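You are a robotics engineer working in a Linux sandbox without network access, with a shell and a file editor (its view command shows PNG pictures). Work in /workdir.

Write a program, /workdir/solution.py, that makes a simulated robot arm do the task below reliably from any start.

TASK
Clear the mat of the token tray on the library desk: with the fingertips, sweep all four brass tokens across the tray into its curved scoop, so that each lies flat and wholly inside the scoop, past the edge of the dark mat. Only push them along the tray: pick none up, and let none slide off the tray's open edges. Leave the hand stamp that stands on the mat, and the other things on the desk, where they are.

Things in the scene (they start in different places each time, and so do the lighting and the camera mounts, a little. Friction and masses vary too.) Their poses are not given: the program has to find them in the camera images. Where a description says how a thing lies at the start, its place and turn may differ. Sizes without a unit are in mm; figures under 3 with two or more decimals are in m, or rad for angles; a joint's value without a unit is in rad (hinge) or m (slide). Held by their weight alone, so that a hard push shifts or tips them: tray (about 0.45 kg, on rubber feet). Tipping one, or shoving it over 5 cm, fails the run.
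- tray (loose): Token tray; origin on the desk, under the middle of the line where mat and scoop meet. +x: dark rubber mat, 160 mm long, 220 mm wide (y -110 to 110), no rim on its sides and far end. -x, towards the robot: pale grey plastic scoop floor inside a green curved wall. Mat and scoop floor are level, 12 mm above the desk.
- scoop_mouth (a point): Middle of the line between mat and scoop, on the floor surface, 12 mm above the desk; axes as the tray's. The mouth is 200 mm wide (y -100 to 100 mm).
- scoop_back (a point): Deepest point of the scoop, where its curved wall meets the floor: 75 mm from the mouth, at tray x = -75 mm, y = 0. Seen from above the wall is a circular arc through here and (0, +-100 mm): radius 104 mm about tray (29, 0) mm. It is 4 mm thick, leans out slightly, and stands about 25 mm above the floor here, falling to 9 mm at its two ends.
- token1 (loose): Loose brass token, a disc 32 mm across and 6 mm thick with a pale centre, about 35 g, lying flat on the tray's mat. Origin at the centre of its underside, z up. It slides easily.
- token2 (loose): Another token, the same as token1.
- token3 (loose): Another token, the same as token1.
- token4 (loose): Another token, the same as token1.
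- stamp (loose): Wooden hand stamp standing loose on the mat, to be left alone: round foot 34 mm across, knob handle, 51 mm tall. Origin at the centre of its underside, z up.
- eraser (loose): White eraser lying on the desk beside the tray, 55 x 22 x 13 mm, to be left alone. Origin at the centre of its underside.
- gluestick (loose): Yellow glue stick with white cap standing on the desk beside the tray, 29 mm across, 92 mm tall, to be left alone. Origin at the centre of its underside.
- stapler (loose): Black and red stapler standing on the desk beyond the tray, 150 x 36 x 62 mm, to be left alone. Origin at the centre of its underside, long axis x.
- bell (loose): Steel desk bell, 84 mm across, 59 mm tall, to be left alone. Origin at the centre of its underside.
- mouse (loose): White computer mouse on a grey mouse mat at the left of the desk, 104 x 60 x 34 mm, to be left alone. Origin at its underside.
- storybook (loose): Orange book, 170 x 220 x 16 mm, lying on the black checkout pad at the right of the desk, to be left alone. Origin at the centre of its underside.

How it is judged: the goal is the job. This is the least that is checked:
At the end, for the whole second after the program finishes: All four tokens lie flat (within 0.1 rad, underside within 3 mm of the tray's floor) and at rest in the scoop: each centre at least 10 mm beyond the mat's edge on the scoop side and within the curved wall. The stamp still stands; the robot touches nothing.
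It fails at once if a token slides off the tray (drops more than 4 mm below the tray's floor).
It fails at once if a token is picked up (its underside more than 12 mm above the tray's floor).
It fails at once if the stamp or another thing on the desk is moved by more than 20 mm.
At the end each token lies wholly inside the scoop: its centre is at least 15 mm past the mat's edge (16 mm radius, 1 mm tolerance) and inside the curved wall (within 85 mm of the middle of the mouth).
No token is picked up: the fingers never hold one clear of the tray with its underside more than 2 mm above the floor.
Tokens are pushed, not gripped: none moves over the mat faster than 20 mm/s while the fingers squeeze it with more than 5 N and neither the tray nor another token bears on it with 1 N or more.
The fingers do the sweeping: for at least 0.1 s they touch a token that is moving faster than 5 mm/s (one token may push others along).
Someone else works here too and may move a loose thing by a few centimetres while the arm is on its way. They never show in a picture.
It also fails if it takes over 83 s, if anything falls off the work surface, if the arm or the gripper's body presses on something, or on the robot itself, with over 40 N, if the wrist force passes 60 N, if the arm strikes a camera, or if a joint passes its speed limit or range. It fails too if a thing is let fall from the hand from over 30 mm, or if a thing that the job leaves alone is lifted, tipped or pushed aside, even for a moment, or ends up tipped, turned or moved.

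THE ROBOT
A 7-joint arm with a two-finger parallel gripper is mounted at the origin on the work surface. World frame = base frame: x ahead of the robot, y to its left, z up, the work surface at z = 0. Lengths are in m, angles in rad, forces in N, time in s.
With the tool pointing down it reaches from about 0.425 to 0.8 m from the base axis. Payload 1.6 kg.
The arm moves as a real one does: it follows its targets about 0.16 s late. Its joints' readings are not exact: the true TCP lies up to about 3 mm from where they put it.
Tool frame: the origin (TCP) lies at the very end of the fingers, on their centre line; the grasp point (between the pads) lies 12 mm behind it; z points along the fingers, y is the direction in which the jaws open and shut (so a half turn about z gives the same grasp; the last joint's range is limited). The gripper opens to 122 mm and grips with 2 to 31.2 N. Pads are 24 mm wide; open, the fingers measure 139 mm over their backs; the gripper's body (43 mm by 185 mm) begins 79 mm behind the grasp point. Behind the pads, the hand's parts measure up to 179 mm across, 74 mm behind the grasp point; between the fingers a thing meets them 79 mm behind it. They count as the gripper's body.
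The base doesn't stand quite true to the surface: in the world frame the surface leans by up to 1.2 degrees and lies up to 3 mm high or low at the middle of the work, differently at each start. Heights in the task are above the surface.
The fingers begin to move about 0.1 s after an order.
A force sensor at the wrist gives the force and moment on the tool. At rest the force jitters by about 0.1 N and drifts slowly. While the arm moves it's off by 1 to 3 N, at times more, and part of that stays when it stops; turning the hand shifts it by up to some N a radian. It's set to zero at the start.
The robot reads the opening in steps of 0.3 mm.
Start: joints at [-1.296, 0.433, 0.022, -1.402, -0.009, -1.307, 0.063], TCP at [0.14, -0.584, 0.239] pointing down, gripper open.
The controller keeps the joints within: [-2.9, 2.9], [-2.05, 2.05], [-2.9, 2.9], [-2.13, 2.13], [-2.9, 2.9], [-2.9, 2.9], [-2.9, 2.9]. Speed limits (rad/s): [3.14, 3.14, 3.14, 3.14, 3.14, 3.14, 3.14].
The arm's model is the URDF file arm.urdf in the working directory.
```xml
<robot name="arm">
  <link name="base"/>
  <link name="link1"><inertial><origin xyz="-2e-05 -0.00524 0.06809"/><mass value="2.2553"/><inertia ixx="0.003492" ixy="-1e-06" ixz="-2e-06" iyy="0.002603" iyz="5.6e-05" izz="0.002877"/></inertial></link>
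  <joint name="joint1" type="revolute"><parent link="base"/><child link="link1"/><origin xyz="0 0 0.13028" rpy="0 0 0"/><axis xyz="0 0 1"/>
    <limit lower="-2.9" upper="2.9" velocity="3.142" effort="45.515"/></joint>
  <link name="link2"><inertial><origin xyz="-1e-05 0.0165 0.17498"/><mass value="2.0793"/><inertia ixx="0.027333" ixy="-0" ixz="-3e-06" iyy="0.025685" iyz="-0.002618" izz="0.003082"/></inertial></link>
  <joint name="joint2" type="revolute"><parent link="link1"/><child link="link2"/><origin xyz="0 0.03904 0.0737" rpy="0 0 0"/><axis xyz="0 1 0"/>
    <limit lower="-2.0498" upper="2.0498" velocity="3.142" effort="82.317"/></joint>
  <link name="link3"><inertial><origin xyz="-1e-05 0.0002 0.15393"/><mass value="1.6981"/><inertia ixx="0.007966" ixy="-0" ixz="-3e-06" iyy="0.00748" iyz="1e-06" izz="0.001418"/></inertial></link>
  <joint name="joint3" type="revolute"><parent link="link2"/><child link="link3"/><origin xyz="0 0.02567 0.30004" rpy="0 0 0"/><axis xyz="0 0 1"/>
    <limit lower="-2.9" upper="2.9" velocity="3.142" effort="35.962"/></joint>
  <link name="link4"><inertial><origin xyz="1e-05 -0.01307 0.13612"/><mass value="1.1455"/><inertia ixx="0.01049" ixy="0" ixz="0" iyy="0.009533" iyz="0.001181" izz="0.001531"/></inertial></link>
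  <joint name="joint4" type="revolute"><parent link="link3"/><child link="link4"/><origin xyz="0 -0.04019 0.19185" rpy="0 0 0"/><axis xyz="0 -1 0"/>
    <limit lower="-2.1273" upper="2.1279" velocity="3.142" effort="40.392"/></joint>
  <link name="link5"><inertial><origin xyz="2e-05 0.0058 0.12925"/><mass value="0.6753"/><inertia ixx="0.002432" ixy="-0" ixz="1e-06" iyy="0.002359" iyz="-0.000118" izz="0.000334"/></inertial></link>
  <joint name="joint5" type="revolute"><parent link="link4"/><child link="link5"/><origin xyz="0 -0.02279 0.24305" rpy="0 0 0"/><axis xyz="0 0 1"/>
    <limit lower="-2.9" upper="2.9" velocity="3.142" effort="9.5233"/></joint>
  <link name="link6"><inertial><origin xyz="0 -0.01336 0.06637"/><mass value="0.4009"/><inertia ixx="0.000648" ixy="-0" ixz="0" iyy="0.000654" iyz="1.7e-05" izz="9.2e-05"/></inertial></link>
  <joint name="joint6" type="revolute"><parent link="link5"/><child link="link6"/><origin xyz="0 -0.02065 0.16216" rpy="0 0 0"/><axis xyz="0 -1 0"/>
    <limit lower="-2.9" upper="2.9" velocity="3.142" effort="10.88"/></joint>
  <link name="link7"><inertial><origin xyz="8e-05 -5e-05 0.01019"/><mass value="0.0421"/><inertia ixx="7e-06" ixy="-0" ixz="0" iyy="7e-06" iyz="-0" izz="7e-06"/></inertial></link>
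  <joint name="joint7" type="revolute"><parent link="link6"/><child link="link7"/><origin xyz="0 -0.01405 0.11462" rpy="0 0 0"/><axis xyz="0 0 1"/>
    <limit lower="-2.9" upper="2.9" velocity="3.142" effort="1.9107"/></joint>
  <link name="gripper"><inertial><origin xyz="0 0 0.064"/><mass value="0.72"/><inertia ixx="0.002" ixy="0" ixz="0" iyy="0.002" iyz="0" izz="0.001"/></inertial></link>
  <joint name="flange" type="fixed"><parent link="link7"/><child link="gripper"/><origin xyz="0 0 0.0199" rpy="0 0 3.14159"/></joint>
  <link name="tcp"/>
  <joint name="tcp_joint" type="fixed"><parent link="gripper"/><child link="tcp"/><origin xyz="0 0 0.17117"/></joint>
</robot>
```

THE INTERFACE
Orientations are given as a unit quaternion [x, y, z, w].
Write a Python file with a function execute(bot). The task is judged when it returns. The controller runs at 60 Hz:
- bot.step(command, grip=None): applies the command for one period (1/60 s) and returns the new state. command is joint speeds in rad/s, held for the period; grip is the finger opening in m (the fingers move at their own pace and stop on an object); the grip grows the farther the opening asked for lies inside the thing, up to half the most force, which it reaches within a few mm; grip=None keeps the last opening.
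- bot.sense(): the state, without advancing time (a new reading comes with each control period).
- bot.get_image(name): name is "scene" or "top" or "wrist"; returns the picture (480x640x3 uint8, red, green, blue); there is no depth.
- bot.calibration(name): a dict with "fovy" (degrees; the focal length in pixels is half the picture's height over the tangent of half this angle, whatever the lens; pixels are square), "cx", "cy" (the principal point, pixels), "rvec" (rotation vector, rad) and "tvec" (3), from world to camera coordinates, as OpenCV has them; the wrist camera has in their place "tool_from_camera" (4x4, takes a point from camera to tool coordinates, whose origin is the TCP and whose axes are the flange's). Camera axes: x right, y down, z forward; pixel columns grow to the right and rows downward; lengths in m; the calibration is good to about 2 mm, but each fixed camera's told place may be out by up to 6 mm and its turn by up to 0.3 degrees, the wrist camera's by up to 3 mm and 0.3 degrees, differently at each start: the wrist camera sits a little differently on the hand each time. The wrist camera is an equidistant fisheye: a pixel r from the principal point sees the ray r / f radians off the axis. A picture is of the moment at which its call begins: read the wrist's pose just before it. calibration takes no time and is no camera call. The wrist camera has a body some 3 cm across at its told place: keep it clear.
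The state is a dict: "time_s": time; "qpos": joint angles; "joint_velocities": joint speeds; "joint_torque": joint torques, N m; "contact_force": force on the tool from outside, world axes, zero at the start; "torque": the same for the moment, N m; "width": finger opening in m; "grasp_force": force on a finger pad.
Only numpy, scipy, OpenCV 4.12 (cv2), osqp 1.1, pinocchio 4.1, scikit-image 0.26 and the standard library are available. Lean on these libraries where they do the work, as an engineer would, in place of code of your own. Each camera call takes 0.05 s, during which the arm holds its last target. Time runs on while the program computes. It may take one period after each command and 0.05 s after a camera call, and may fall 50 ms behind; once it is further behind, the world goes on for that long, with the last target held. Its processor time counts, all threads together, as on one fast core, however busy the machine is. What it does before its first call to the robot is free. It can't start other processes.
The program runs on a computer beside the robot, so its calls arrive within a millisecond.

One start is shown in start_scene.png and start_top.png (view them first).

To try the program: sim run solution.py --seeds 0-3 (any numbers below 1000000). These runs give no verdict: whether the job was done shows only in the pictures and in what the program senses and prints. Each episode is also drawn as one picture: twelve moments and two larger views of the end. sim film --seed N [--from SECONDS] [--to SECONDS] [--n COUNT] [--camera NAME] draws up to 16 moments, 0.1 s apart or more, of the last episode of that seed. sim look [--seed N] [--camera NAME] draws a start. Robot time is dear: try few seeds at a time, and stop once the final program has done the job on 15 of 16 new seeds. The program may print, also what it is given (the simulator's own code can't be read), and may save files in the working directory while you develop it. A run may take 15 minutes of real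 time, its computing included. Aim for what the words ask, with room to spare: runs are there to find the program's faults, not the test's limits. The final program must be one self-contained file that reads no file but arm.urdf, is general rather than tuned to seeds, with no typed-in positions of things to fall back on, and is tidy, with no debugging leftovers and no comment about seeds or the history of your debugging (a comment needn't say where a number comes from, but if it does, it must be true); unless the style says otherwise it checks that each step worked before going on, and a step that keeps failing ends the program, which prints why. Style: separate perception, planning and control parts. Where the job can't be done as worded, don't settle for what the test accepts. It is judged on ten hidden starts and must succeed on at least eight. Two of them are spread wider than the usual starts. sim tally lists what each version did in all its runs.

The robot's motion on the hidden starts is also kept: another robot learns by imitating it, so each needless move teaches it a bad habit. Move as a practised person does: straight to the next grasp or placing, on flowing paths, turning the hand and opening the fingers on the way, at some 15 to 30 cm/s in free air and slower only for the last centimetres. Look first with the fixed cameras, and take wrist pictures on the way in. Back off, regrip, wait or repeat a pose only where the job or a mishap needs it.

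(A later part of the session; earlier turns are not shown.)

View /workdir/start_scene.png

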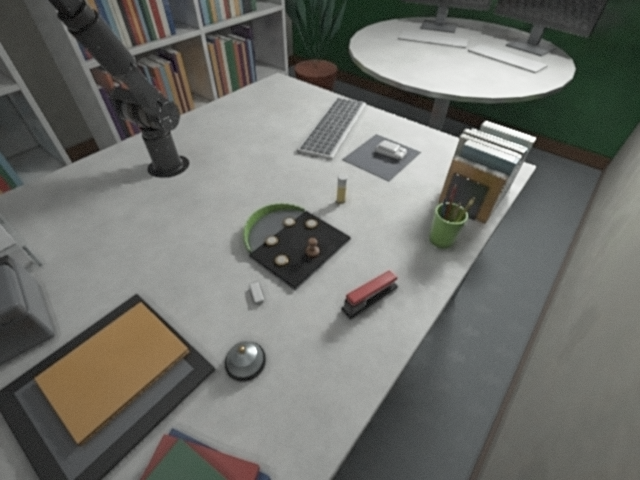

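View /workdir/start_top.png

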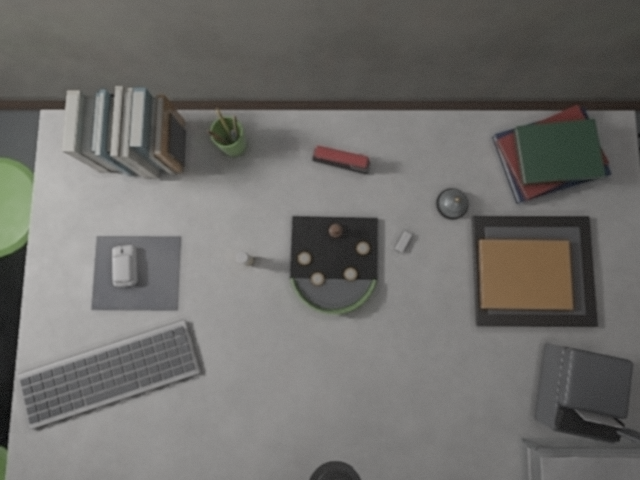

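```bash
cd /workdir; cat > solution.py <<'E'
"""Sweep four tokens across a tray into its scoop.

The fingers are held a little apart, so that a token seats itself against their
two edges as against a fork and can be steered along a curve. A fixed camera gives
the first layout, wrist pictures taken on the way keep it up to date, and one light
touch of the mat gives the height at which the fingertips sweep.

Parts: perception (Picture, Scene), planning (plan_stroke and the paths),
control (Trajectory, Arm) and the task that joins them (Sweeper).
Units are m, rad, N and s. A hand pose is (x, y, z, yaw) with the fingers pointing
down; the hand pushes towards its own -x side.
"""
from collections import deque
from dataclasses import dataclass
from functools import cache
from itertools import product

import cv2
import numpy as np
import pinocchio as pin
from scipy.interpolate import BPoly
from scipy.optimize import least_squares, linear_sum_assignment

cv2.setNumThreads(1)

# The tray frame has its origin in the middle of the scoop's mouth, on the floor.
FLOOR_HEIGHT = 0.012
MAT_LENGTH, MAT_HALF_WIDTH = 0.160, 0.110
WALL_CENTRE, WALL_RADIUS, WALL_THICKNESS = np.array([0.029, 0.0]), 0.104, 0.004
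TOKEN_COUNT, TOKEN_RADIUS, TOKEN_HEIGHT = 4, 0.016, 0.006
STAMP_RADIUS, STAMP_HEIGHT = 0.017, 0.051
STAMP_SECTIONS = ((0.0, 0.017), (0.012, 0.017), (0.022, 0.008), (0.032, 0.009),
                  (0.040, 0.012), (0.047, 0.009))  # (height, radius)

FORK_GAP = 0.020
FINGER_HALF_WIDTH, FINGER_THICKNESS = 0.012, 0.0085
FORK_HALF_SIZE = np.array([FINGER_HALF_WIDTH, FORK_GAP / 2 + FINGER_THICKNESS])
SEAT_DISTANCE = FINGER_HALF_WIDTH + np.sqrt(TOKEN_RADIUS**2 - (FORK_GAP / 2)**2)


class TaskError(Exception):
    """The job cannot go on; the message says why."""


def transform(frame, points):
    return points @ frame[:3, :3].T + frame[:3, 3]


def planar_frame(x, y, z, yaw):
    return pin.SE3(pin.rpy.rpyToMatrix(0.0, 0.0, yaw), np.array([x, y, z])).homogeneous


def at_height(xy, z):
    return np.concatenate([xy, np.broadcast_to(z, xy.shape[:-1])[..., None]], axis=-1)


def unit(angle):
    return np.stack([np.cos(angle), np.sin(angle)], axis=-1)


def norm(vectors):
    return np.sqrt(np.einsum("...i,...i", vectors, vectors))


def mat_margin(xy):
    """Distance from tray points to the nearest open edge; negative beyond it."""
    return np.minimum(MAT_LENGTH - xy[..., 0], MAT_HALF_WIDTH - np.abs(xy[..., 1]))


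def in_scoop(xy):
    """Whether a token there is wholly inside the scoop, with room for camera error."""
    return (xy[..., 0] < -TOKEN_RADIUS - 0.004) & (norm(xy - WALL_CENTRE) < WALL_RADIUS - 0.010)


# ----------------------------------------------------------------------------
# Perception
# ----------------------------------------------------------------------------

class Grid:
    """A raster on a plane: rows run along x, columns along y."""

    def __init__(self, low, high, cell):
        self.low, self.cell = np.array(low), cell
        self.shape = tuple(np.round((np.array(high) - low) / cell).astype(int) + 1)
        self.xy = self.point(np.moveaxis(np.indices(self.shape), 0, -1)).astype(np.float32)

    def point(self, index):
        return self.low + self.cell * np.asarray(index)

    def sample(self, raster, xy):
        index = np.rint((xy - self.low) / self.cell).astype(int)
        return raster[index[..., 0].clip(0, self.shape[0] - 1), index[..., 1].clip(0, self.shape[1] - 1)]

    def discs(self, centres, radii):
        raster = np.zeros(self.shape, np.uint8)
        for centre, radius in zip(centres, np.broadcast_to(radii, len(centres))):
            row, column = np.rint(16 * (centre - self.low) / self.cell).astype(int)
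            cv2.circle(raster, (column, row), round(16 * radius / self.cell), 1, -1, shift=4)
        return raster > 0


def wall_raster(grid, thickness):
    beyond = norm(grid.xy - WALL_CENTRE) - WALL_RADIUS
    return (beyond >= 0) & (beyond <= thickness) & (grid.xy[..., 0] <= 0)


TRAY_GRID = Grid((-0.10, -0.16), (0.21, 0.16), 0.001)
NEAR_TRAY_GRID = Grid((-0.16, -0.20), (0.26, 0.20), 0.004)
WORKSPACE_GRID = Grid((0.24, -0.48), (1.00, 0.48), 0.004)
OUTLINE_GRID = Grid((-0.10, -0.14), (0.20, 0.14), 0.004)
WALL = wall_raster(TRAY_GRID, 2 * WALL_THICKNESS)
TRAY_MARGIN = np.where(TRAY_GRID.xy[..., 0] >= 0, mat_margin(TRAY_GRID.xy),
                       WALL_RADIUS - norm(TRAY_GRID.xy - WALL_CENTRE))


@dataclass
class View:
    """A picture redrawn on a grid. Light is 1 on the bare desk; the colours run from 0 to 1."""
    seen: np.ndarray
    light: np.ndarray
    warm: np.ndarray  # brass and wood
    green: np.ndarray
    vivid: np.ndarray


class Picture:
    """An image and the camera that took it. `hand` is (tool pose, finger opening) for the wrist."""

    def __init__(self, image, calibration, hand=None):
        self.focal = image.shape[0] / 2 / np.tan(np.radians(calibration["fovy"]) / 2)
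        self.centre = np.array([calibration["cx"], calibration["cy"]])
        self.on_wrist = hand is not None
        seen = np.full(image.shape[:2], 255, np.uint8)
        if self.on_wrist:
            mount = np.array(calibration["tool_from_camera"])
            self.pose = hand[0] @ mount
            self._blank_hand(seen, np.linalg.inv(mount), hand[1])
        else:
            rotation = pin.exp3(np.array(calibration["rvec"], float))
            self.pose = pin.SE3(rotation, np.array(calibration["tvec"], float)).inverse().homogeneous
        self.layers = cv2.merge([np.ascontiguousarray(image), seen])

    def _blank_hand(self, seen, camera_from_tool, opening):
        slack, inner = 0.002, opening / 2
        boxes = [((-0.025, 0.025), (y, y + 0.02), (-0.14, -0.087)) for y in np.arange(-0.10, 0.09, 0.02)]
        for side in (-1, 1):
            boxes.append(((-FINGER_HALF_WIDTH, FINGER_HALF_WIDTH + slack),
                          (side * (inner - slack), side * (inner + FINGER_THICKNESS + slack)), (-0.09, 0.0)))
            boxes.append(((-0.018, 0.018), (side * (inner - slack), side * (inner + 0.038)), (-0.11, -0.080)))
        for box in boxes:
            corners = self.pixels(transform(camera_from_tool, np.array(list(product(*box)))))
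            cv2.fillConvexPoly(seen, cv2.convexHull(np.rint(corners).astype(np.int32)), 0)

    def pixels(self, points):
        """Project points given in camera coordinates."""
        if self.on_wrist:
            radius = np.maximum(norm(points[..., :2]), 1e-9)
            scale = np.arctan2(radius, points[..., 2]) / radius
        else:
            scale = 1 / points[..., 2]
        return self.centre + self.focal * scale[..., None] * points[..., :2]

    def eye(self, frame):
        """The camera's place in a frame."""
        return np.linalg.solve(frame, self.pose[:, 3])[:3]

    def sample(self, frame, points):
        """Colours at a 2-D array of points of a frame, and which of them are in sight."""
        camera_from_frame = np.linalg.solve(self.pose, frame).astype(np.float32)
        pixels = self.pixels(cv2.transform(points.astype(np.float32), camera_from_frame[:3]))
        layers = cv2.remap(self.layers, pixels.astype(np.float32), None, cv2.INTER_LINEAR)
        return layers[..., :3].astype(np.float32), layers[..., 3] == 255

    def view(self, frame, grid, height=0.0):
        colour, seen = self.sample(frame, at_height(grid.xy, np.float32(height)))
        pixels = colour[::4, ::4][seen[::4, ::4]]
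        if len(pixels) < 50:
            return View(*np.zeros((5, *grid.shape), np.float32))
        level = pixels.sum(axis=1)
        low, high = np.percentile(level, [75, 95])
        white = np.median(pixels[(level >= low) & (level <= high)], axis=0)
        red, green, blue = (channel / max(full, 1.0) for channel, full in zip(cv2.split(colour), white))
        light = (red + green + blue) / 3
        scale = 1 / (light + 0.15)

        def ramp(difference, start, end):
            return np.clip((difference * scale - start) / (end - start), 0, 1) * seen

        return View(seen, light,
                    warm=ramp(np.minimum(red - blue, 3 * np.minimum(red - green, green - blue)), 0.08, 0.28),
                    green=ramp(green - np.maximum(red, blue), 0.04, 0.15),
                    vivid=ramp(red - blue, 0.25, 0.45))


def outline_template():
    """What the tray looks like from above, as layers (dark, green)."""
    x, margin = OUTLINE_GRID.xy[..., 0], mat_margin(OUTLINE_GRID.xy)
    inside = np.minimum(x, margin)
    rim, surround = (inside > 0) & (inside < 0.022), (inside < 0) & (inside > -0.018)
    wall = wall_raster(OUTLINE_GRID, 2 * WALL_THICKNESS)
    return np.dstack([rim / rim.sum() - surround / surround.sum(), 0.5 * wall / wall.sum()]).astype(np.float32)


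OUTLINE = outline_template()


def match_tray(picture, frame, grid, turns, inertia):
    """Search a frame's plane for the tray; `inertia` is the score given up per metre moved."""
    view = picture.view(frame, grid)
    layers = np.dstack([np.clip((0.55 - view.light) / 0.2, -1, 1) * view.seen, view.green]).astype(np.float32)
    row, column = -OUTLINE_GRID.low / grid.cell
    best_score, best = -np.inf, None
    for turn in turns:
        spin = cv2.getRotationMatrix2D((column, row), np.degrees(turn), 1.0)
        score = cv2.matchTemplate(layers, cv2.warpAffine(OUTLINE, spin, OUTLINE.shape[1::-1]), cv2.TM_CCORR)
        origins = grid.xy[:score.shape[0], :score.shape[1]] - OUTLINE_GRID.low
        score -= inertia * (norm(origins) + MAT_HALF_WIDTH * abs(turn))
        peak = np.unravel_index(score.argmax(), score.shape)
        if score[peak] > best_score:
            best_score, best = score[peak], (*origins[peak], 0.0, turn)
    return frame @ planar_frame(*best)


def mat_edge_samples():
    """Points along the mat's four edges and the outward normal at each."""
    along, across = np.linspace(0.008, MAT_LENGTH - 0.008, 24), np.linspace(-0.092, 0.092, 28)
    samples = [(x, side * MAT_HALF_WIDTH, 0, side) for x in along for side in (-1, 1)]
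    samples += [(MAT_LENGTH, y, 1, 0) for y in across] + [(0, y, -1, 0) for y in across]
    return np.hsplit(np.array(samples), 2)


EDGE_POINTS, EDGE_NORMALS = mat_edge_samples()


def find_mat_edges(picture, tray):
    """Step edges near the mat's expected outline: (rays in camera axes, sample indices)."""
    offsets = np.linspace(-0.010, 0.010, 41)
    lines = EDGE_POINTS[:, None] + offsets[:, None] * EDGE_NORMALS[:, None]
    colour, seen = picture.sample(tray, at_height(lines, 0.0))
    light = cv2.GaussianBlur(colour.mean(axis=2), (7, 1), 1.2)
    slope = np.gradient(light, axis=1)
    rows, peak = np.arange(len(light)), 6 + slope[:, 6:-6].argmax(axis=1)
    before, top, after = (slope[rows, peak + k] for k in (-1, 0, 1))
    inner, outer = light[rows, peak - 6], light[rows, peak + 6]
    good = (seen.all(axis=1) & (top > np.maximum(before, after))
            & (outer > 1.3 * inner + 4) & (inner < 1.5 * np.median(inner[seen.all(axis=1)]) + 10)
            if seen.all(axis=1).any() else np.zeros(len(light), bool))
    if picture.on_wrist:
        # Seen from outside, the tray's dark flank merges with the mat.
        outside = np.einsum("ij,ij->i", picture.eye(tray)[:2] - EDGE_POINTS, EDGE_NORMALS) > 0.005
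        good &= ~outside | (EDGE_NORMALS[:, 0] < 0)
    shift = 0.5 * (before - after)[good] / (before - 2 * top + after)[good]
    found = lines[rows, peak][good] + (shift * (offsets[1] - offsets[0]))[:, None] * EDGE_NORMALS[good]
    return transform(np.linalg.solve(picture.pose, tray), at_height(found, 0.0)), np.flatnonzero(good)


class TrayTracker:
    """Iterated Kalman filter on the mat's edges.

    Its state is the tray's shift and turn, and the error in the wrist camera's turn.
    """
    FIRST_DOUBT = np.array([0.01, 0.01, 0.005, 0.015, 0.015, 0.05, 0.003, 0.003, 0.003])
    DRIFT = np.array([0.005, 0.005, 0.0002, 0.0003, 0.0003, 0.02, 0.0003, 0.0003, 0.0003])
    EDGE_NOISE, MIN_EDGES = 0.0006, 20

    def __init__(self):
        self.pose = None
        self.mount = np.eye(4)
        self.covariance = np.diag(self.FIRST_DOUBT**2)

    @staticmethod
    def _nudge(shift, turn):
        return pin.SE3(pin.exp3(turn), shift).homogeneous

    def update(self, picture):
        """Fit the tray to a picture; say whether it was found there."""
        if picture.on_wrist:
            picture.pose = picture.pose @ self.mount
            guess = match_tray(picture, self.pose, NEAR_TRAY_GRID, np.radians(np.arange(-15, 16, 3)), 4.0)
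            covariance = self.covariance + np.diag(self.DRIFT**2)
        else:
            floor = planar_frame(0.0, 0.0, FLOOR_HEIGHT, 0.0)
            guess = match_tray(picture, floor, WORKSPACE_GRID, np.radians(np.arange(-60, 61, 4)), 0.0)
            covariance = np.diag(np.where(self.DRIFT > 0.001, self.FIRST_DOUBT, 1e-5)**2)
        rays, index = find_mat_edges(picture, guess)
        if len(index) < self.MIN_EDGES:
            return False
        whiten = np.linalg.inv(np.linalg.cholesky(covariance))

        def misfit(state):
            camera = np.linalg.solve(guess @ self._nudge(state[:3], state[3:6]),
                                     picture.pose @ self._nudge(np.zeros(3), state[6:]))
            directions = rays @ camera[:3, :3].T
            hits = camera[:2, 3] - directions[:, :2] * (camera[2, 3] / directions[:, 2:])
            return np.einsum("ij,ij->i", hits - EDGE_POINTS[index], EDGE_NORMALS[index])

        state, tolerance = np.zeros(9), 0.0005 if picture.on_wrist else 0.0015
        for scale in (8, 3, 1, 1):
            weight = 1 / np.hypot(1, (misfit(state) / (scale * tolerance))**2) / self.EDGE_NOISE
            fit = least_squares(lambda s: np.r_[weight * misfit(s), whiten @ s], state,
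                                method="lm", x_scale=1e-3, max_nfev=25)
            state = fit.x
        agreeing = np.count_nonzero(np.abs(misfit(state)) < 2 * tolerance)
        if agreeing < max(self.MIN_EDGES, 0.6 * len(index)):
            return False
        self.pose = guess @ self._nudge(state[:3], state[3:6])
        if picture.on_wrist:
            correction = self._nudge(np.zeros(3), state[6:])
            self.mount, picture.pose = self.mount @ correction, picture.pose @ correction
            self.covariance = np.linalg.inv(fit.jac.T @ fit.jac)
        return True


def ring_kernel(inner, outer):
    radius = norm(np.moveaxis(np.indices((45, 45)), 0, -1) - 22.0) * TRAY_GRID.cell
    kernel = ((radius >= inner) & (radius <= outer)).astype(np.float32)
    return kernel / kernel.sum()


TOKEN_CENTRE, TOKEN_RIM, TOKEN_SURROUND = ring_kernel(0, 0.010), ring_kernel(0.012, 0.0155), ring_kernel(0.018, 0.021)


def find_tokens(view, sharp):
    """Token centres in a view of the tray, and a raster of how much of a token would be in sight.

    A sharp picture shows the brass rim; a distant one shows just a bright, warm spot.
    """
    def average(layer, kernel):
        share = cv2.filter2D(view.seen.astype(np.float32), -1, kernel)
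        return cv2.filter2D((layer * view.seen).astype(np.float32), -1, kernel) / np.maximum(share, 0.1), share

    rim, in_sight = average(view.warm, TOKEN_RIM)
    if sharp:
        score = rim - average(view.warm, TOKEN_CENTRE)[0] - 0.5 * average(view.warm, TOKEN_SURROUND)[0]
        score = score * np.clip(in_sight / 0.3, 0, 1)
        threshold = 0.5
    else:
        score = (average(view.light, TOKEN_CENTRE)[0] - average(view.light, TOKEN_SURROUND)[0]) * (rim > 0.1)
        threshold = 0.25
    score = cv2.GaussianBlur(score, (0, 0), 0.8) * (TRAY_MARGIN > 0)
    tokens = []
    while len(tokens) < TOKEN_COUNT and score.max() > threshold:
        peak = TRAY_GRID.point(np.unravel_index(score.argmax(), score.shape))
        near = TRAY_GRID.discs([peak], 0.004)
        crown = np.maximum(score[near] - 0.85 * score.max(), 0)
        tokens.append(crown @ TRAY_GRID.xy[near] / crown.sum())
        score[TRAY_GRID.discs([peak], 1.7 * TOKEN_RADIUS)] = 0
    return np.reshape(tokens, (-1, 2)).astype(float), in_sight


def stamp_silhouette(foot, eye):
    """The stamp's outline in a view drawn at the height of the tokens' tops."""
    heights = np.linspace(0, STAMP_SECTIONS[-1][0], 16)
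    radii = np.interp(heights, *zip(*STAMP_SECTIONS))
    growth = (eye[2] - TOKEN_HEIGHT) / (eye[2] - heights)
    return TRAY_GRID.discs(eye[:2] + growth[:, None] * (foot - eye[:2]), growth * radii)


def find_stamp(view, eye, tokens):
    """The stamp's foot in a view of the tray, or None."""
    usable = view.seen & ~TRAY_GRID.discs(tokens, TOKEN_RADIUS + 0.002)
    wood = (view.warm * usable).astype(np.float32)
    solid = cv2.blur(wood, (21, 21)) * (TRAY_MARGIN > 0)
    if solid.max() < 0.4:
        return None
    foot = TRAY_GRID.point(np.unravel_index(solid.argmax(), solid.shape))
    reach = 25
    evidence = cv2.copyMakeBorder((wood - 0.4) * usable, *[reach] * 4, cv2.BORDER_CONSTANT)
    for _ in range(2):
        outline = stamp_silhouette(foot, eye).astype(np.uint8)
        left, top, width, height = cv2.boundingRect(outline)
        if not width:
            return None
        score = cv2.matchTemplate(evidence[top:top + height + 2 * reach, left:left + width + 2 * reach],
                                  outline[top:top + height, left:left + width].astype(np.float32), cv2.TM_CCORR)
        shift = np.array(np.unravel_index(score.argmax(), score.shape)) - reach
        foot = foot + shift * TRAY_GRID.cell * (eye[2] - STAMP_HEIGHT / 3) / (eye[2] - TOKEN_HEIGHT)
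    outline = stamp_silhouette(foot, eye)
    shown = outline & usable
    if (shown.sum() * TRAY_GRID.cell**2 < 0.75 * np.pi * STAMP_RADIUS**2 or shown.sum() < 0.7 * outline.sum()
            or wood[shown].mean() < 0.55):
        return None
    return foot


class Scene:
    """What is known of the tray and, in its frame, of the things on and around it."""

    def __init__(self):
        self.tray = TrayTracker()
        self.tokens = self.stamp = None
        self.token_lost = np.zeros(TOKEN_COUNT, bool)
        self.stamp_lost = False
        self.clutter = np.zeros(TRAY_GRID.shape, bool)

    @property
    def complete(self):
        return not (self.token_lost.any() or self.stamp_lost)

    def survey(self, picture):
        """Take the whole layout from a fixed camera; say whether everything was found."""
        if not self.tray.update(picture):
            return False
        view, eye = picture.view(self.tray.pose, TRAY_GRID, TOKEN_HEIGHT), picture.eye(self.tray.pose)
        self.tokens, _ = find_tokens(view, sharp=False)
        self.stamp = find_stamp(view, eye, self.tokens)
        if len(self.tokens) < TOKEN_COUNT or self.stamp is None:
            return False
        self._update_clutter(view, eye)
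        return True

    def refresh(self, picture):
        """Update what a wrist picture shows and remember the rest; say whether it showed the tray."""
        if not self.tray.update(picture):
            return False
        view, eye = picture.view(self.tray.pose, TRAY_GRID, TOKEN_HEIGHT), picture.eye(self.tray.pose)
        found, in_sight = find_tokens(view, sharp=True)
        stamp = find_stamp(view, eye, found)
        if stamp is not None:
            self.stamp, self.stamp_lost = stamp, False
        else:
            expected = stamp_silhouette(self.stamp, eye) & view.seen
            self.stamp_lost |= bool(expected.sum() > 400 and view.warm[expected].mean() < 0.3)

        # A token that is out of sight has most likely stayed where it was.
        exposed = (TRAY_GRID.sample(in_sight, self.tokens) > 0.75) | self.token_lost
        exposed &= ~TRAY_GRID.sample(stamp_silhouette(self.stamp, eye), self.tokens)
        distance = norm(self.tokens[:, None] - found)
        known, new = linear_sum_assignment(distance + 0.05 * (~exposed[:, None] & (distance > 0.010)))
        self.tokens[known] = found[new]
        self.token_lost |= exposed
        self.token_lost[known] = False
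        self._update_clutter(view, eye)
        return True

    def _update_clutter(self, view, eye):
        """Mark dark or vivid things that stand beside the mat."""
        beside = (TRAY_MARGIN < -0.006) & (TRAY_GRID.xy[..., 0] > 0)
        beside &= view.seen & ~cv2.dilate(stamp_silhouette(self.stamp, eye).astype(np.uint8), np.ones((9, 9))).astype(bool)
        marked = (beside & ((view.light < 0.35) | (view.vivid > 0.5))).astype(np.uint8)
        self.clutter[beside] = cv2.morphologyEx(marked, cv2.MORPH_OPEN, np.ones((4, 4)))[beside] > 0


# ----------------------------------------------------------------------------
# Planning (in the tray frame)
# ----------------------------------------------------------------------------

SLOTS = np.array([(-0.030, -0.055), (-0.040, -0.019), (-0.040, 0.019), (-0.030, 0.055)])
BENDS = np.radians(list(product((0, -15, 15, -30, 30, -50, 50, -70, 70, -95, 95), (0, -25, 25))))
LANDING_GAP = 0.007
SWEEP_HEIGHT = 0.0025
MAX_HAND_TURN = np.radians(115)
FORBIDDEN = 100.0
FORK_OUTLINE = FORK_HALF_SIZE * np.array([(-1, -1), (-1, 1), (1, -1), (1, 0), (1, 1)])


@dataclass
class Stroke:
    token: int
    slot: int
    bend: int
    poses: np.ndarray  # hand poses from the landing to the end of the push


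def bezier(controls, count):
    """Points of a Bezier curve; the control points and the result run along the first axis."""
    return BPoly(np.asarray(controls)[:, None], [0, 1])(np.linspace(0, 1, count))


def push_curves(token, slot, bend, count):
    """Token places, hand places and hand yaws of pushes; arguments broadcast, samples come first."""
    line = slot - token
    heading, handle = np.arctan2(line[..., 1], line[..., 0]), 0.4 * norm(line)[..., None]
    controls = np.array(np.broadcast_arrays(token, token + handle * unit(heading + bend[..., 0]),
                                            slot - handle * unit(heading + bend[..., 1]), slot))
    centres, backward = bezier(controls, count), -bezier(np.diff(controls, axis=0), count)
    yaws = np.unwrap(np.arctan2(backward[..., 1], backward[..., 0]), axis=0)
    hands = centres + SEAT_DISTANCE * unit(yaws)
    landing = hands[:1] + LANDING_GAP * unit(yaws[:1])
    return np.concatenate([centres[:1], centres]), np.concatenate([landing, hands]), np.concatenate([yaws[:1], yaws])


def fork_distance(hands, axes, point):
    """Distance from the fork's footprint to a point; `axes` are the hands' x axes."""
    dx, dy = point[0] - hands[..., 0], point[1] - hands[..., 1]
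    along = np.abs(dx * axes[..., 0] + dy * axes[..., 1]) - FORK_HALF_SIZE[0]
    across = np.abs(dy * axes[..., 0] - dx * axes[..., 1]) - FORK_HALF_SIZE[1]
    return np.sqrt(np.maximum(along, 0)**2 + np.maximum(across, 0)**2)


def crowding(clearance, wanted, least=-np.inf):
    """Cost of passing nearer than wanted: 1 on touching, forbidding below the least clearance."""
    return np.maximum(1 - clearance / wanted, 0)**2 + FORBIDDEN * (clearance < least)


def plan_stroke(scene, hand_xy, must_touch, current=None):
    """The first stroke of the cheapest way to fill the scoop, or None if it is full.

    Costs are in metres of travel. `must_touch` asks for a landing well inside the mat;
    `current` is the stroke under way, which is kept unless another is clearly better.
    """
    waiting = np.flatnonzero(~in_scoop(scene.tokens))
    if not len(waiting):
        return None
    # Axes: sample, waiting token, slot, bend.
    centres, hands, yaws = push_curves(scene.tokens[waiting, None, None], SLOTS[:, None], BENDS, 16)
    axes = unit(yaws)
    corners = (hands + FORK_OUTLINE[:, :1, None, None, None, None] * axes
               + FORK_OUTLINE[:, 1:, None, None, None, None] * axes[..., ::-1] * (-1, 1))

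    def meeting(other):
        fork = fork_distance(hands, axes, other) - TOKEN_RADIUS
        passing = np.minimum(fork, norm(centres - other) - 2 * TOKEN_RADIUS).min(axis=0)
        return crowding(fork[0], 0.009, 0.003) + 0.1 * crowding(passing, 0.005)

    room = cv2.distanceTransform((~(WALL | scene.clutter)).astype(np.uint8), cv2.DIST_L2, 5) * TRAY_GRID.cell
    stamp_gap = norm(centres - scene.stamp) - STAMP_RADIUS - TOKEN_RADIUS
    margin = mat_margin(centres)
    cost = (norm(np.diff(hands, axis=0)).sum(axis=0)
            + 0.04 * np.abs(np.diff(yaws, axis=0)).sum(axis=0) + 0.02 * (np.abs(yaws[0]) + np.abs(yaws[-1]))
            + FORBIDDEN * (np.abs(yaws).max(axis=0) > MAX_HAND_TURN)
            + 2 * crowding(fork_distance(hands, axes, scene.stamp).min(axis=0) - STAMP_RADIUS, 0.016, 0.004)
            + 2 * crowding(stamp_gap.min(axis=0), 0.014, np.minimum(0.004, stamp_gap[0] - 0.0005))
            + crowding(margin.min(axis=0), 0.022, np.minimum(0.012, margin[0] - 0.0005))
            + crowding(TRAY_GRID.sample(room, centres).min(axis=0) - TOKEN_RADIUS, 0.007)
            + 2 * crowding(TRAY_GRID.sample(room, corners).min(axis=(0, 1)), 0.012)
            + 3 * np.maximum(-mat_margin(corners).min(axis=(0, 1)), 0))
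    for token in scene.tokens[in_scoop(scene.tokens)]:
        cost += meeting(token)
    past_token = [meeting(scene.tokens[token]) for token in waiting]
    past_slot = [meeting(slot) for slot in SLOTS]

    def options(left, filled):
        """(cost per bend, token, slot) of each possible next stroke, later strokes included."""
        for i, slot in product(left, set(range(len(SLOTS))) - filled):
            yield (cost[i, slot] + sum(past_token[j][i, slot] for j in left - {i})
                   + sum(past_slot[j][i, slot] for j in filled), cheapest(left - {i}, filled | {slot}), i, slot)

    @cache
    def cheapest(left, filled):
        return min((now.min() + later for now, later, _, _ in options(left, filled)), default=0.0)

    choices = []
    for now, later, i, slot in options(frozenset(range(len(waiting))), frozenset()):
        # A token that is hemmed in for now may come free once the others are gone.
        total = now + min(later, FORBIDDEN / 2) + 0.3 * norm(hands[0, i, slot] - hand_xy)
        if must_touch:
            total += crowding(mat_margin(corners[:, 0, i, slot]).min(axis=0), 0.015)
        if current is not None and (current.token, current.slot) == (waiting[i], slot):
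            total[current.bend] -= 0.06
        choices.append((total.min(), waiting[i], slot, total.argmin()))
    total, token, slot, bend = min(choices)
    if total > 0.9 * FORBIDDEN:
        raise TaskError("no token that is left can be reached and pushed without touching something else")
    _, hands, yaws = push_curves(scene.tokens[token], SLOTS[slot], BENDS[bend], 60)
    return Stroke(token, slot, bend, np.column_stack([at_height(hands, SWEEP_HEIGHT), yaws]))


def raised(pose, height):
    return np.array([pose[0], pose[1], height, pose[3]])


def clears_stamp(poses, stamp):
    """Whether a path keeps as far from the stamp as is wanted, or as its two ends allow."""
    gap = fork_distance(poses[:, :2], unit(poses[:, 3]), stamp) - STAMP_RADIUS
    low = poses[:, 2] < STAMP_HEIGHT + 0.012
    return bool(np.all(gap[low] > min(0.018, max(min(gap[0], gap[-1]) - 0.003, 0.002))))


def lift_off(start, height):
    """The control point that takes the fork up and slightly back, off the token it has pushed."""
    return raised(start, height) + np.r_[0.008 * unit(start[3]), 0, 0] * (start[2] < TOKEN_HEIGHT)


def approach_path(start, goal):
    """From afar: stay high above the desk's things, then come down from overhead."""
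    above = raised(goal, 0.17)
    return bezier([start, raised((start + goal) / 2, max(start[2], above[2])), above, above, goal], 200)


def hop_path(start, goal, stamp):
    """The lowest arch from one pose over the tray to another that clears the stamp."""
    for height in (0.032, 0.050, 0.075, 0.100):
        leave, arrive = lift_off(start, max(height, start[2])), raised(goal, max(height, goal[2]))
        for backing in (leave, raised(start, leave[2])):
            poses = bezier([start, backing, backing, arrive, arrive, goal], 120)
            if clears_stamp(poses, stamp):
                return poses
    return np.vstack([np.linspace(a, b, 40, endpoint=False)
                      for a, b in ((start, backing), (backing, arrive), (arrive, goal))] + [goal])


def withdrawal_path(start):
    """Up and over the scoop, to where the wrist camera sees all of it past the fingers."""
    goal = raised(start, 0.10) - np.r_[0.025 * unit(start[3]), 0, 0]
    return bezier([start, lift_off(start, max(0.05, start[2])), goal], 60)


def bent_path(poses, goal):
    """A path bent smoothly towards a new end, with most of the bend made early."""
    travelled = np.r_[0, np.cumsum(norm(np.diff(poses[:, :3], axis=0)))]
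    phase = np.minimum(travelled / max(0.75 * travelled[-1], 1e-9), 1)
    return poses + (phase**2 * (3 - 2 * phase))[:, None] * (goal - poses[-1])


# ----------------------------------------------------------------------------
# Control (in the world frame)
# ----------------------------------------------------------------------------

PERIOD = 1 / 60
CAMERA_PERIODS = 3
FREE_SPEED, PUSH_SPEED, TOUCH_SPEED = 0.28, 0.11, 0.012
ACCELERATION, TURN_RATE = 0.6, 1.6


class Trajectory:
    """A path of hand poses, timed within speed and acceleration limits and ending at rest."""

    def __init__(self, poses, speed, start_speed=0.0):
        steps = np.diff(poses, axis=0)
        travel = np.r_[0, np.cumsum(np.hypot(norm(steps[:, :3]), 0.02 * steps[:, 3]) + 1e-9)]
        self.travel = np.linspace(0, travel[-1], max(int(travel[-1] / 0.001), 12))
        self.poses = np.column_stack([np.interp(self.travel, travel, column) for column in poses.T])
        step = self.travel[1]
        slope = np.gradient(self.poses, step, axis=0)
        curvature = np.convolve(norm(np.gradient(slope[:, :3], step, axis=0)), np.ones(5) / 5, "same")
        limit = np.minimum.reduce([np.full(len(slope), speed), TURN_RATE / (np.abs(slope[:, 3]) + 1e-9),
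                                   np.sqrt(1.5 * ACCELERATION / (curvature + 1e-9))])**2
        limit[0], limit[-1] = start_speed**2, 0.0
        gain = 2 * ACCELERATION * self.travel
        self.speeds = np.sqrt(np.minimum(np.minimum.accumulate(limit - gain) + gain,
                                         np.minimum.accumulate((limit + gain)[::-1])[::-1] - gain).clip(0))
        self.times = np.r_[0, np.cumsum(2 * step / (self.speeds[1:] + self.speeds[:-1]))]
        self.clock = 0.0

    def _now(self, values):
        return np.interp(self.clock, self.times, values)

    @property
    def pose(self):
        return np.array([self._now(column) for column in self.poses.T])

    @property
    def speed(self):
        return self._now(self.speeds)

    @property
    def distance_left(self):
        return self.travel[-1] - self._now(self.travel)

    def rest(self, distance=np.inf):
        """The poses still ahead, up to a distance."""
        ahead = self.travel - self._now(self.travel)
        return np.vstack([self.pose, self.poses[(ahead > 0) & (ahead <= distance)], ])


class Arm:
    """Streams hand poses to the joints and watches the wrist force."""
    FREE_JOINTS = [0, 1, 3, 4, 5, 6]  # the third joint keeps the elbow up
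    MAX_JOINT_SPEED = 2.4
    LAG_PERIODS, LAG_SHARE = 3, 0.22  # servo model: a delay and two equal first-order lags
    BUMP_FORCE, TOUCH_FORCE = 7.0, 1.2

    def __init__(self, bot):
        self.model = pin.buildModelFromUrdf("arm.urdf")
        self.data, self.tcp = self.model.createData(), self.model.getFrameId("tcp")
        self.bot, self.state = bot, bot.sense()
        self.joints = np.array(self.state["qpos"])  # wanted
        self.target = self.joints.copy()  # ordered
        self.offset = np.zeros(7)  # how far the readings settle from what is ordered
        self.orders = deque([self.target] * self.LAG_PERIODS, self.LAG_PERIODS)
        self.lagged = np.array([self.target] * 2)
        self.forces = deque([np.array(self.state["contact_force"])] * 30, 30)
        tool = self.tool()
        self.pose = np.r_[tool[:3, 3], np.arctan2(tool[1, 0], tool[0, 0])]
        self.lean = pin.log3(tool[:3, :3] @ self._upright(self.pose[3]).T)
        self.trajectory = None

    @staticmethod
    def _upright(yaw):
        return pin.rpy.rpyToMatrix(np.pi, 0.0, yaw)

    def tool(self, joints=None):
        pin.framesForwardKinematics(self.model, self.data, np.array(self.state["qpos"] if joints is None else joints))
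        return self.data.oMf[self.tcp].homogeneous

    def _solve(self, pose):
        rotation = pin.exp3(self.lean) @ self._upright(pose[3])
        joints = self.joints.copy()
        for _ in range(3):
            tool = self.tool(joints)
            error = np.r_[pose[:3] - tool[:3, 3], pin.log3(rotation @ tool[:3, :3].T)]
            jacobian = pin.computeFrameJacobian(self.model, self.data, joints, self.tcp, pin.LOCAL_WORLD_ALIGNED)
            joints[self.FREE_JOINTS] += np.linalg.solve(jacobian[:, self.FREE_JOINTS], error)
        if (norm(error) > 0.001 or np.any(joints < self.model.lowerPositionLimit + 0.01)
                or np.any(joints > self.model.upperPositionLimit - 0.01)):
            raise TaskError(f"the hand cannot reach {np.round(pose, 3)}")
        return joints

    def _model_period(self):
        self.lagged[0] += self.LAG_SHARE * (self.orders[0] - self.lagged[0])
        self.lagged[1] += self.LAG_SHARE * (self.lagged[0] - self.lagged[1])
        self.orders.append(self.target)

    def step(self, pose, learn=True):
        """Order a hand pose for one period."""
        self.lean *= 0.95
        self.pose, self.joints = pose, self._solve(pose)
        speeds = (self.joints - self.offset - self.target) / PERIOD
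        speeds /= max(1.0, np.abs(speeds).max() / self.MAX_JOINT_SPEED)
        self.target = self.target + speeds * PERIOD
        self.state = self.bot.step(speeds, FORK_GAP)
        self.forces.append(np.array(self.state["contact_force"]))
        self._model_period()
        if learn:
            trust = 0.06 / (1 + (np.array(self.state["joint_velocities"]) / 0.08)**2)
            self.offset += trust * (self.state["qpos"] - self.lagged[1] - self.offset)

    def force_jump(self):
        """The wrist force now, less its level a moment ago."""
        forces = np.array(self.forces)
        return forces[-2:].mean(axis=0) - forces[:18].mean(axis=0)

    def start(self, poses, speed):
        """Take a new path that begins at the present pose, keeping the present speed."""
        self.trajectory = Trajectory(poses, speed, self.trajectory.speed if self.trajectory else 0.0)

    def _advance(self, periods=1.0):
        self.trajectory.clock += periods * PERIOD
        self.step(self.trajectory.pose)

    def follow(self, distance_left=0.0):
        """Go on until so much of the path is left; on a bump stop and return False."""
        while self.trajectory.distance_left > distance_left + 1e-9:
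            self._advance()
            if norm(self.force_jump()) > self.BUMP_FORCE:
                self.trajectory = None
                self.step(np.r_[self.tool()[:3, 3], self.pose[3]], learn=False)
                return False
        return True

    def brake(self):
        """Come to rest along the present path."""
        poses = self.trajectory.rest(self.trajectory.speed**2 / (2 * ACCELERATION) + 0.002)
        if len(poses) > 1:
            self.start(poses, FREE_SPEED)
            self.follow()

    def hold(self, duration):
        for _ in range(round(duration / PERIOD)):
            self.step(self.pose)

    def picture(self, name):
        """Take a picture. The target stands still meanwhile, so it is led before and caught up after."""
        if self.trajectory:
            self._advance(1 + CAMERA_PERIODS / 2)
            self.trajectory.clock += CAMERA_PERIODS / 2 * PERIOD
        self.state = self.bot.sense()
        hand = (self.tool(), self.state["width"]) if name == "wrist" else None
        image = self.bot.get_image(name)
        for _ in range(CAMERA_PERIODS):
            self._model_period()
        return Picture(image, self.bot.calibration(name), hand)

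    def touch_down(self, depth):
        """Sink slowly until the fingertips meet something; return where, or None."""
        self.trajectory = None
        for count in range(round(depth / TOUCH_SPEED / PERIOD)):
            self.step(self.pose - (0, 0, TOUCH_SPEED * PERIOD, 0), learn=False)
            if self.force_jump()[2] > self.TOUCH_FORCE and count * PERIOD > 0.25:
                contact = self.tool()[:3, 3]
                self.step(raised(self.pose, self.pose[2] + 0.16 * TOUCH_SPEED), learn=False)
                return contact
        return None


# ----------------------------------------------------------------------------
# The task
# ----------------------------------------------------------------------------

class Sweeper:
    TOUCH_RANGE = 0.008  # the floor is sought from this far above where the camera puts it
    MAX_SETBACKS = 4
    TIME_LIMIT = 72.0

    def __init__(self, bot):
        self.scene = Scene()
        self.arm = Arm(bot)
        self.floor_point = None  # where the fingertips touched the mat
        self.setbacks = 0

    def _frame(self):
        """The tray frame, put at the height where the fingertips found its floor, and its yaw."""
        frame = self.scene.tray.pose.copy()
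        if self.floor_point is not None:
            frame[:3, 3] += frame[:3, 2] * ((self.floor_point - frame[:3, 3]) @ frame[:3, 2])
        return frame, np.arctan2(frame[1, 0], frame[0, 0])

    def to_world(self, poses):
        frame, yaw = self._frame()
        return np.concatenate([transform(frame, poses[..., :3]), poses[..., 3:] + yaw], axis=-1)

    def to_tray(self, poses):
        frame, yaw = self._frame()
        return np.concatenate([transform(np.linalg.inv(frame), poses[..., :3]), poses[..., 3:] - yaw], axis=-1)

    @property
    def hand(self):
        return self.to_tray(self.arm.pose)

    def go(self, poses, speed=FREE_SPEED):
        self.arm.start(self.to_world(poses), speed)

    def look(self):
        return self.scene.refresh(self.arm.picture("wrist"))

    def plan(self, current=None):
        return plan_stroke(self.scene, self.hand[:2], self.floor_point is None, current)

    def landing(self, stroke):
        return raised(stroke.poses[0], self.TOUCH_RANGE if self.floor_point is None else SWEEP_HEIGHT)

    def recover(self, reason):
        """After a setback, rise to where the wrist camera sees the whole tray and find everything again."""
        for side in (1, -1, 0):
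            self.setbacks += 1
            if self.setbacks > self.MAX_SETBACKS:
                break
            print(f"Looking again: {reason}.")
            self.go(hop_path(self.hand, np.array([0.0, 0.04 * side, 0.14, 0.0]), self.scene.stamp))
            if not self.arm.follow():
                reason = "the hand bumped into something"
            elif self.look() and self.scene.complete:
                return
        raise TaskError(reason)

    def fly_in(self, stroke):
        """Bring the fork down behind a token, steering by wrist pictures. Return (stroke, trouble)."""
        if norm(self.hand[:2]) > 0.3:
            self.go(approach_path(self.hand, self.landing(stroke)))
            looks = [0.26, 0.16, 0.075]
        else:
            self.go(hop_path(self.hand, self.landing(stroke), self.scene.stamp))
            looks = [0.6 * self.arm.trajectory.distance_left]
        sighted = False
        while looks:
            if not self.arm.follow(looks.pop(0)):
                return stroke, "the hand bumped into something on its way"
            sighted |= self.look()
            stroke = self.plan(stroke)
            if stroke is None or not (looks or (sighted and self.scene.complete)):
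                self.arm.brake()
                return stroke, stroke and "the tray or something on it is out of sight"
            rest, goal = self.to_tray(self.arm.trajectory.rest()), self.landing(stroke)
            poses = bent_path(rest, goal)
            if norm((goal - rest[-1])[:2]) < 0.4 * self.arm.trajectory.distance_left and clears_stamp(poses, self.scene.stamp):
                self.go(poses)
            else:
                self.arm.brake()
                self.go(hop_path(self.hand, goal, self.scene.stamp))
                looks = []
        return stroke, None if self.arm.follow() else "the fingers came down on something"

    def find_floor(self):
        """Touch the mat to learn its height. Return the trouble, if any."""
        contact = self.arm.touch_down(2 * self.TOUCH_RANGE)
        if contact is None:
            return "the fingertips did not meet the mat"
        self.floor_point = contact
        return None

    def push(self, stroke):
        """Push a token to its slot and check that it arrived. Return the trouble, if any."""
        self.go(np.vstack([self.hand, stroke.poses]), PUSH_SPEED)
        if not self.arm.follow():
            return "a push was blocked"
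        self.scene.tokens[stroke.token] = SLOTS[stroke.slot]
        self.scene.token_lost[stroke.token] = True
        if not (self.look() and self.scene.complete):
            return "a token or the stamp is not where it should be after a push"
        if not in_scoop(self.scene.tokens[stroke.token]):
            return "a token slipped off the fork"
        return None

    def withdraw(self):
        """Lift the hand away and count the tokens in the scoop. Return the trouble, if any."""
        self.go(withdrawal_path(self.hand))
        if not self.arm.follow():
            return "the hand bumped into something while lifting"
        self.scene.token_lost[:] = True
        if not (self.look() and self.scene.complete and in_scoop(self.scene.tokens).all()):
            return "not all the tokens are seen in the scoop"
        return None

    def run(self):
        if not any(self.scene.survey(self.arm.picture(name)) for name in ("top", "scene", "top")):
            raise TaskError("the fixed cameras do not show the tray with four tokens and the stamp")
        while self.arm.state["time_s"] < self.TIME_LIMIT:
            stroke = self.plan()
            if stroke is None:
                trouble = self.withdraw()
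                if not trouble:
                    self.arm.hold(0.2)
                    return
            else:
                stroke, trouble = self.fly_in(stroke)
                if stroke and not trouble and self.floor_point is None:
                    trouble = self.find_floor()
                if stroke and not trouble:
                    trouble = self.push(stroke)
            if trouble:
                self.recover(trouble)
        raise TaskError("time is running out")

    def lift_clear(self):
        """Leave the hand where it touches nothing."""
        if self.arm.trajectory:
            self.arm.brake()
        if self.arm.pose[2] < 0.10:
            self.arm.start(np.array([self.arm.pose, raised(self.arm.pose, 0.11)]), FREE_SPEED)
            self.arm.follow()


def execute(bot):
    sweeper = Sweeper(bot)
    try:
        sweeper.run()
        print("All four tokens are in the scoop.")
    except TaskError as error:
        print(f"Stopped: {error}.")
        sweeper.lift_clear()
E
cat > viz.py <<'E'
import numpy as np,cv2,solution as S
def draw(sc,p,stroke=None,txt=''):
    G=S.TRAY_GRID
    col,seen=p.sample(sc.tray.pose,S.at_height(G.xy,np.float32(S.TOKEN_HEIGHT)))
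    v=p.view(sc.tray.pose,G,S.TOKEN_HEIGHT)
    im=(255*(col[...,::-1]/255)**.8).astype(np.uint8).copy(); im[~seen]=im[~seen]//2+np.uint8([70,0,0]); im[sc.clutter]=(255,0,255)
    P=lambda xy:tuple(np.rint(16*(np.array(xy)-G.low)/G.cell).astype(int)[::-1].tolist())
    cv2.rectangle(im,P((0,-.11)),P((.16,.11)),(0,255,255),1,shift=4)
    if sc.tokens is not None:
      for t,l in zip(sc.tokens,sc.token_lost): cv2.circle(im,P(t),17*16,(0,0,255) if l else (0,255,0),1,shift=4)
    if sc.stamp is not None:
        c,_=cv2.findContours(S.stamp_silhouette(sc.stamp,p.eye(sc.tray.pose)).astype(np.uint8),0,1); cv2.drawContours(im,c,-1,(0,0,255) if sc.stamp_lost else (255,255,0),1)
    for st in stroke or []:
        cv2.polylines(im,[np.array([P(q[:2]) for q in st.poses])],False,(255,128,0),1,shift=4)
        for q in st.poses[[0,-1]]:
            a=S.unit(q[3]);b=S.unit(q[3]+np.pi/2)
            cv2.polylines(im,[np.array([P(q[:2]+i*a*.012+j*b*.0185) for i,j in((1,1),(1,-1),(-1,-1),(-1,1))])],True,(255,255,255),1,shift=4)
    im=im[::-1,::-1].copy(); cv2.putText(im,txt,(2,12),0,.45,(0,255,255),1)
    return im,(v.warm[::-1,::-1,None]*np.ones(3)*255).astype(np.uint8)
def sheet(ims,n,name):
    ims=ims+[0*ims[0]]*(-len(ims)%n); cv2.imwrite(name,np.vstack([np.hstack(ims[i:i+n]) for i in range(0,len(ims),n)]))
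E
cat > t1.py <<'E'
import pickle,time,numpy as np,cv2,solution as S,ex1,viz,copy,pinocchio as pin
np.set_printoptions(precision=1,suppress=True,linewidth=200)
cal,log,ims=pickle.load(open('d/ex1.pkl','rb'))
out=[]
for tag,n,s,im in [ims[0],ims[1]]+[i for i in ims[3:] if i[1]=='wrist']:
    t=time.process_time()
    p=S.Picture(im,cal[n],(ex1.fk(s['qpos']),s['width']) if n=='wrist' else None)
    if n!='wrist': sc=S.Scene(); ok=sc.survey(p)
    else: ok=sc.refresh(p)
    t1=time.process_time()-t
    if ok: t=time.process_time();S.plan_stroke(sc,np.zeros(2),True);print('plan',time.process_time()-t)
    print(tag,n,ok,round(t1,3),sc.tray.pose[:3,3]*1e3,np.degrees(pin.rpy.matrixToRpy(sc.tray.pose[:3,:3])).round(2).tolist(),np.degrees(pin.log3(sc.tray.mount[:3,:3])).round(2).tolist(),sc.tokens.ravel()*1e3,sc.stamp is not None and sc.stamp*1e3)
    out+=viz.draw(sc,p)
viz.sheet(out,6,'m.png')
out=[]
for i in [*range(1,9),*range(10,50)]:
    p=S.Picture(cv2.imread(f'pics/look_{i}.png')[...,::-1],cal['top']); sc=S.Scene(); ok=sc.survey(p); st=[]
    if not ok: print(i,'fail')
    if sc.tray.pose is None: continue
    if ok:
        s2=copy.deepcopy(sc);h=np.array([-.4,-.6])
        while (k:=S.plan_stroke(s2,h,not st)): st.append(k); s2.tokens[k.token]=S.SLOTS[k.slot]; h=k.poses[-1,:2]
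    out.append(viz.draw(sc,p,st,str(i))[0])
viz.sheet(out[:24],6,'m2.png');viz.sheet(out[24:],6,'m3.png')
E
python3 t1.py
```

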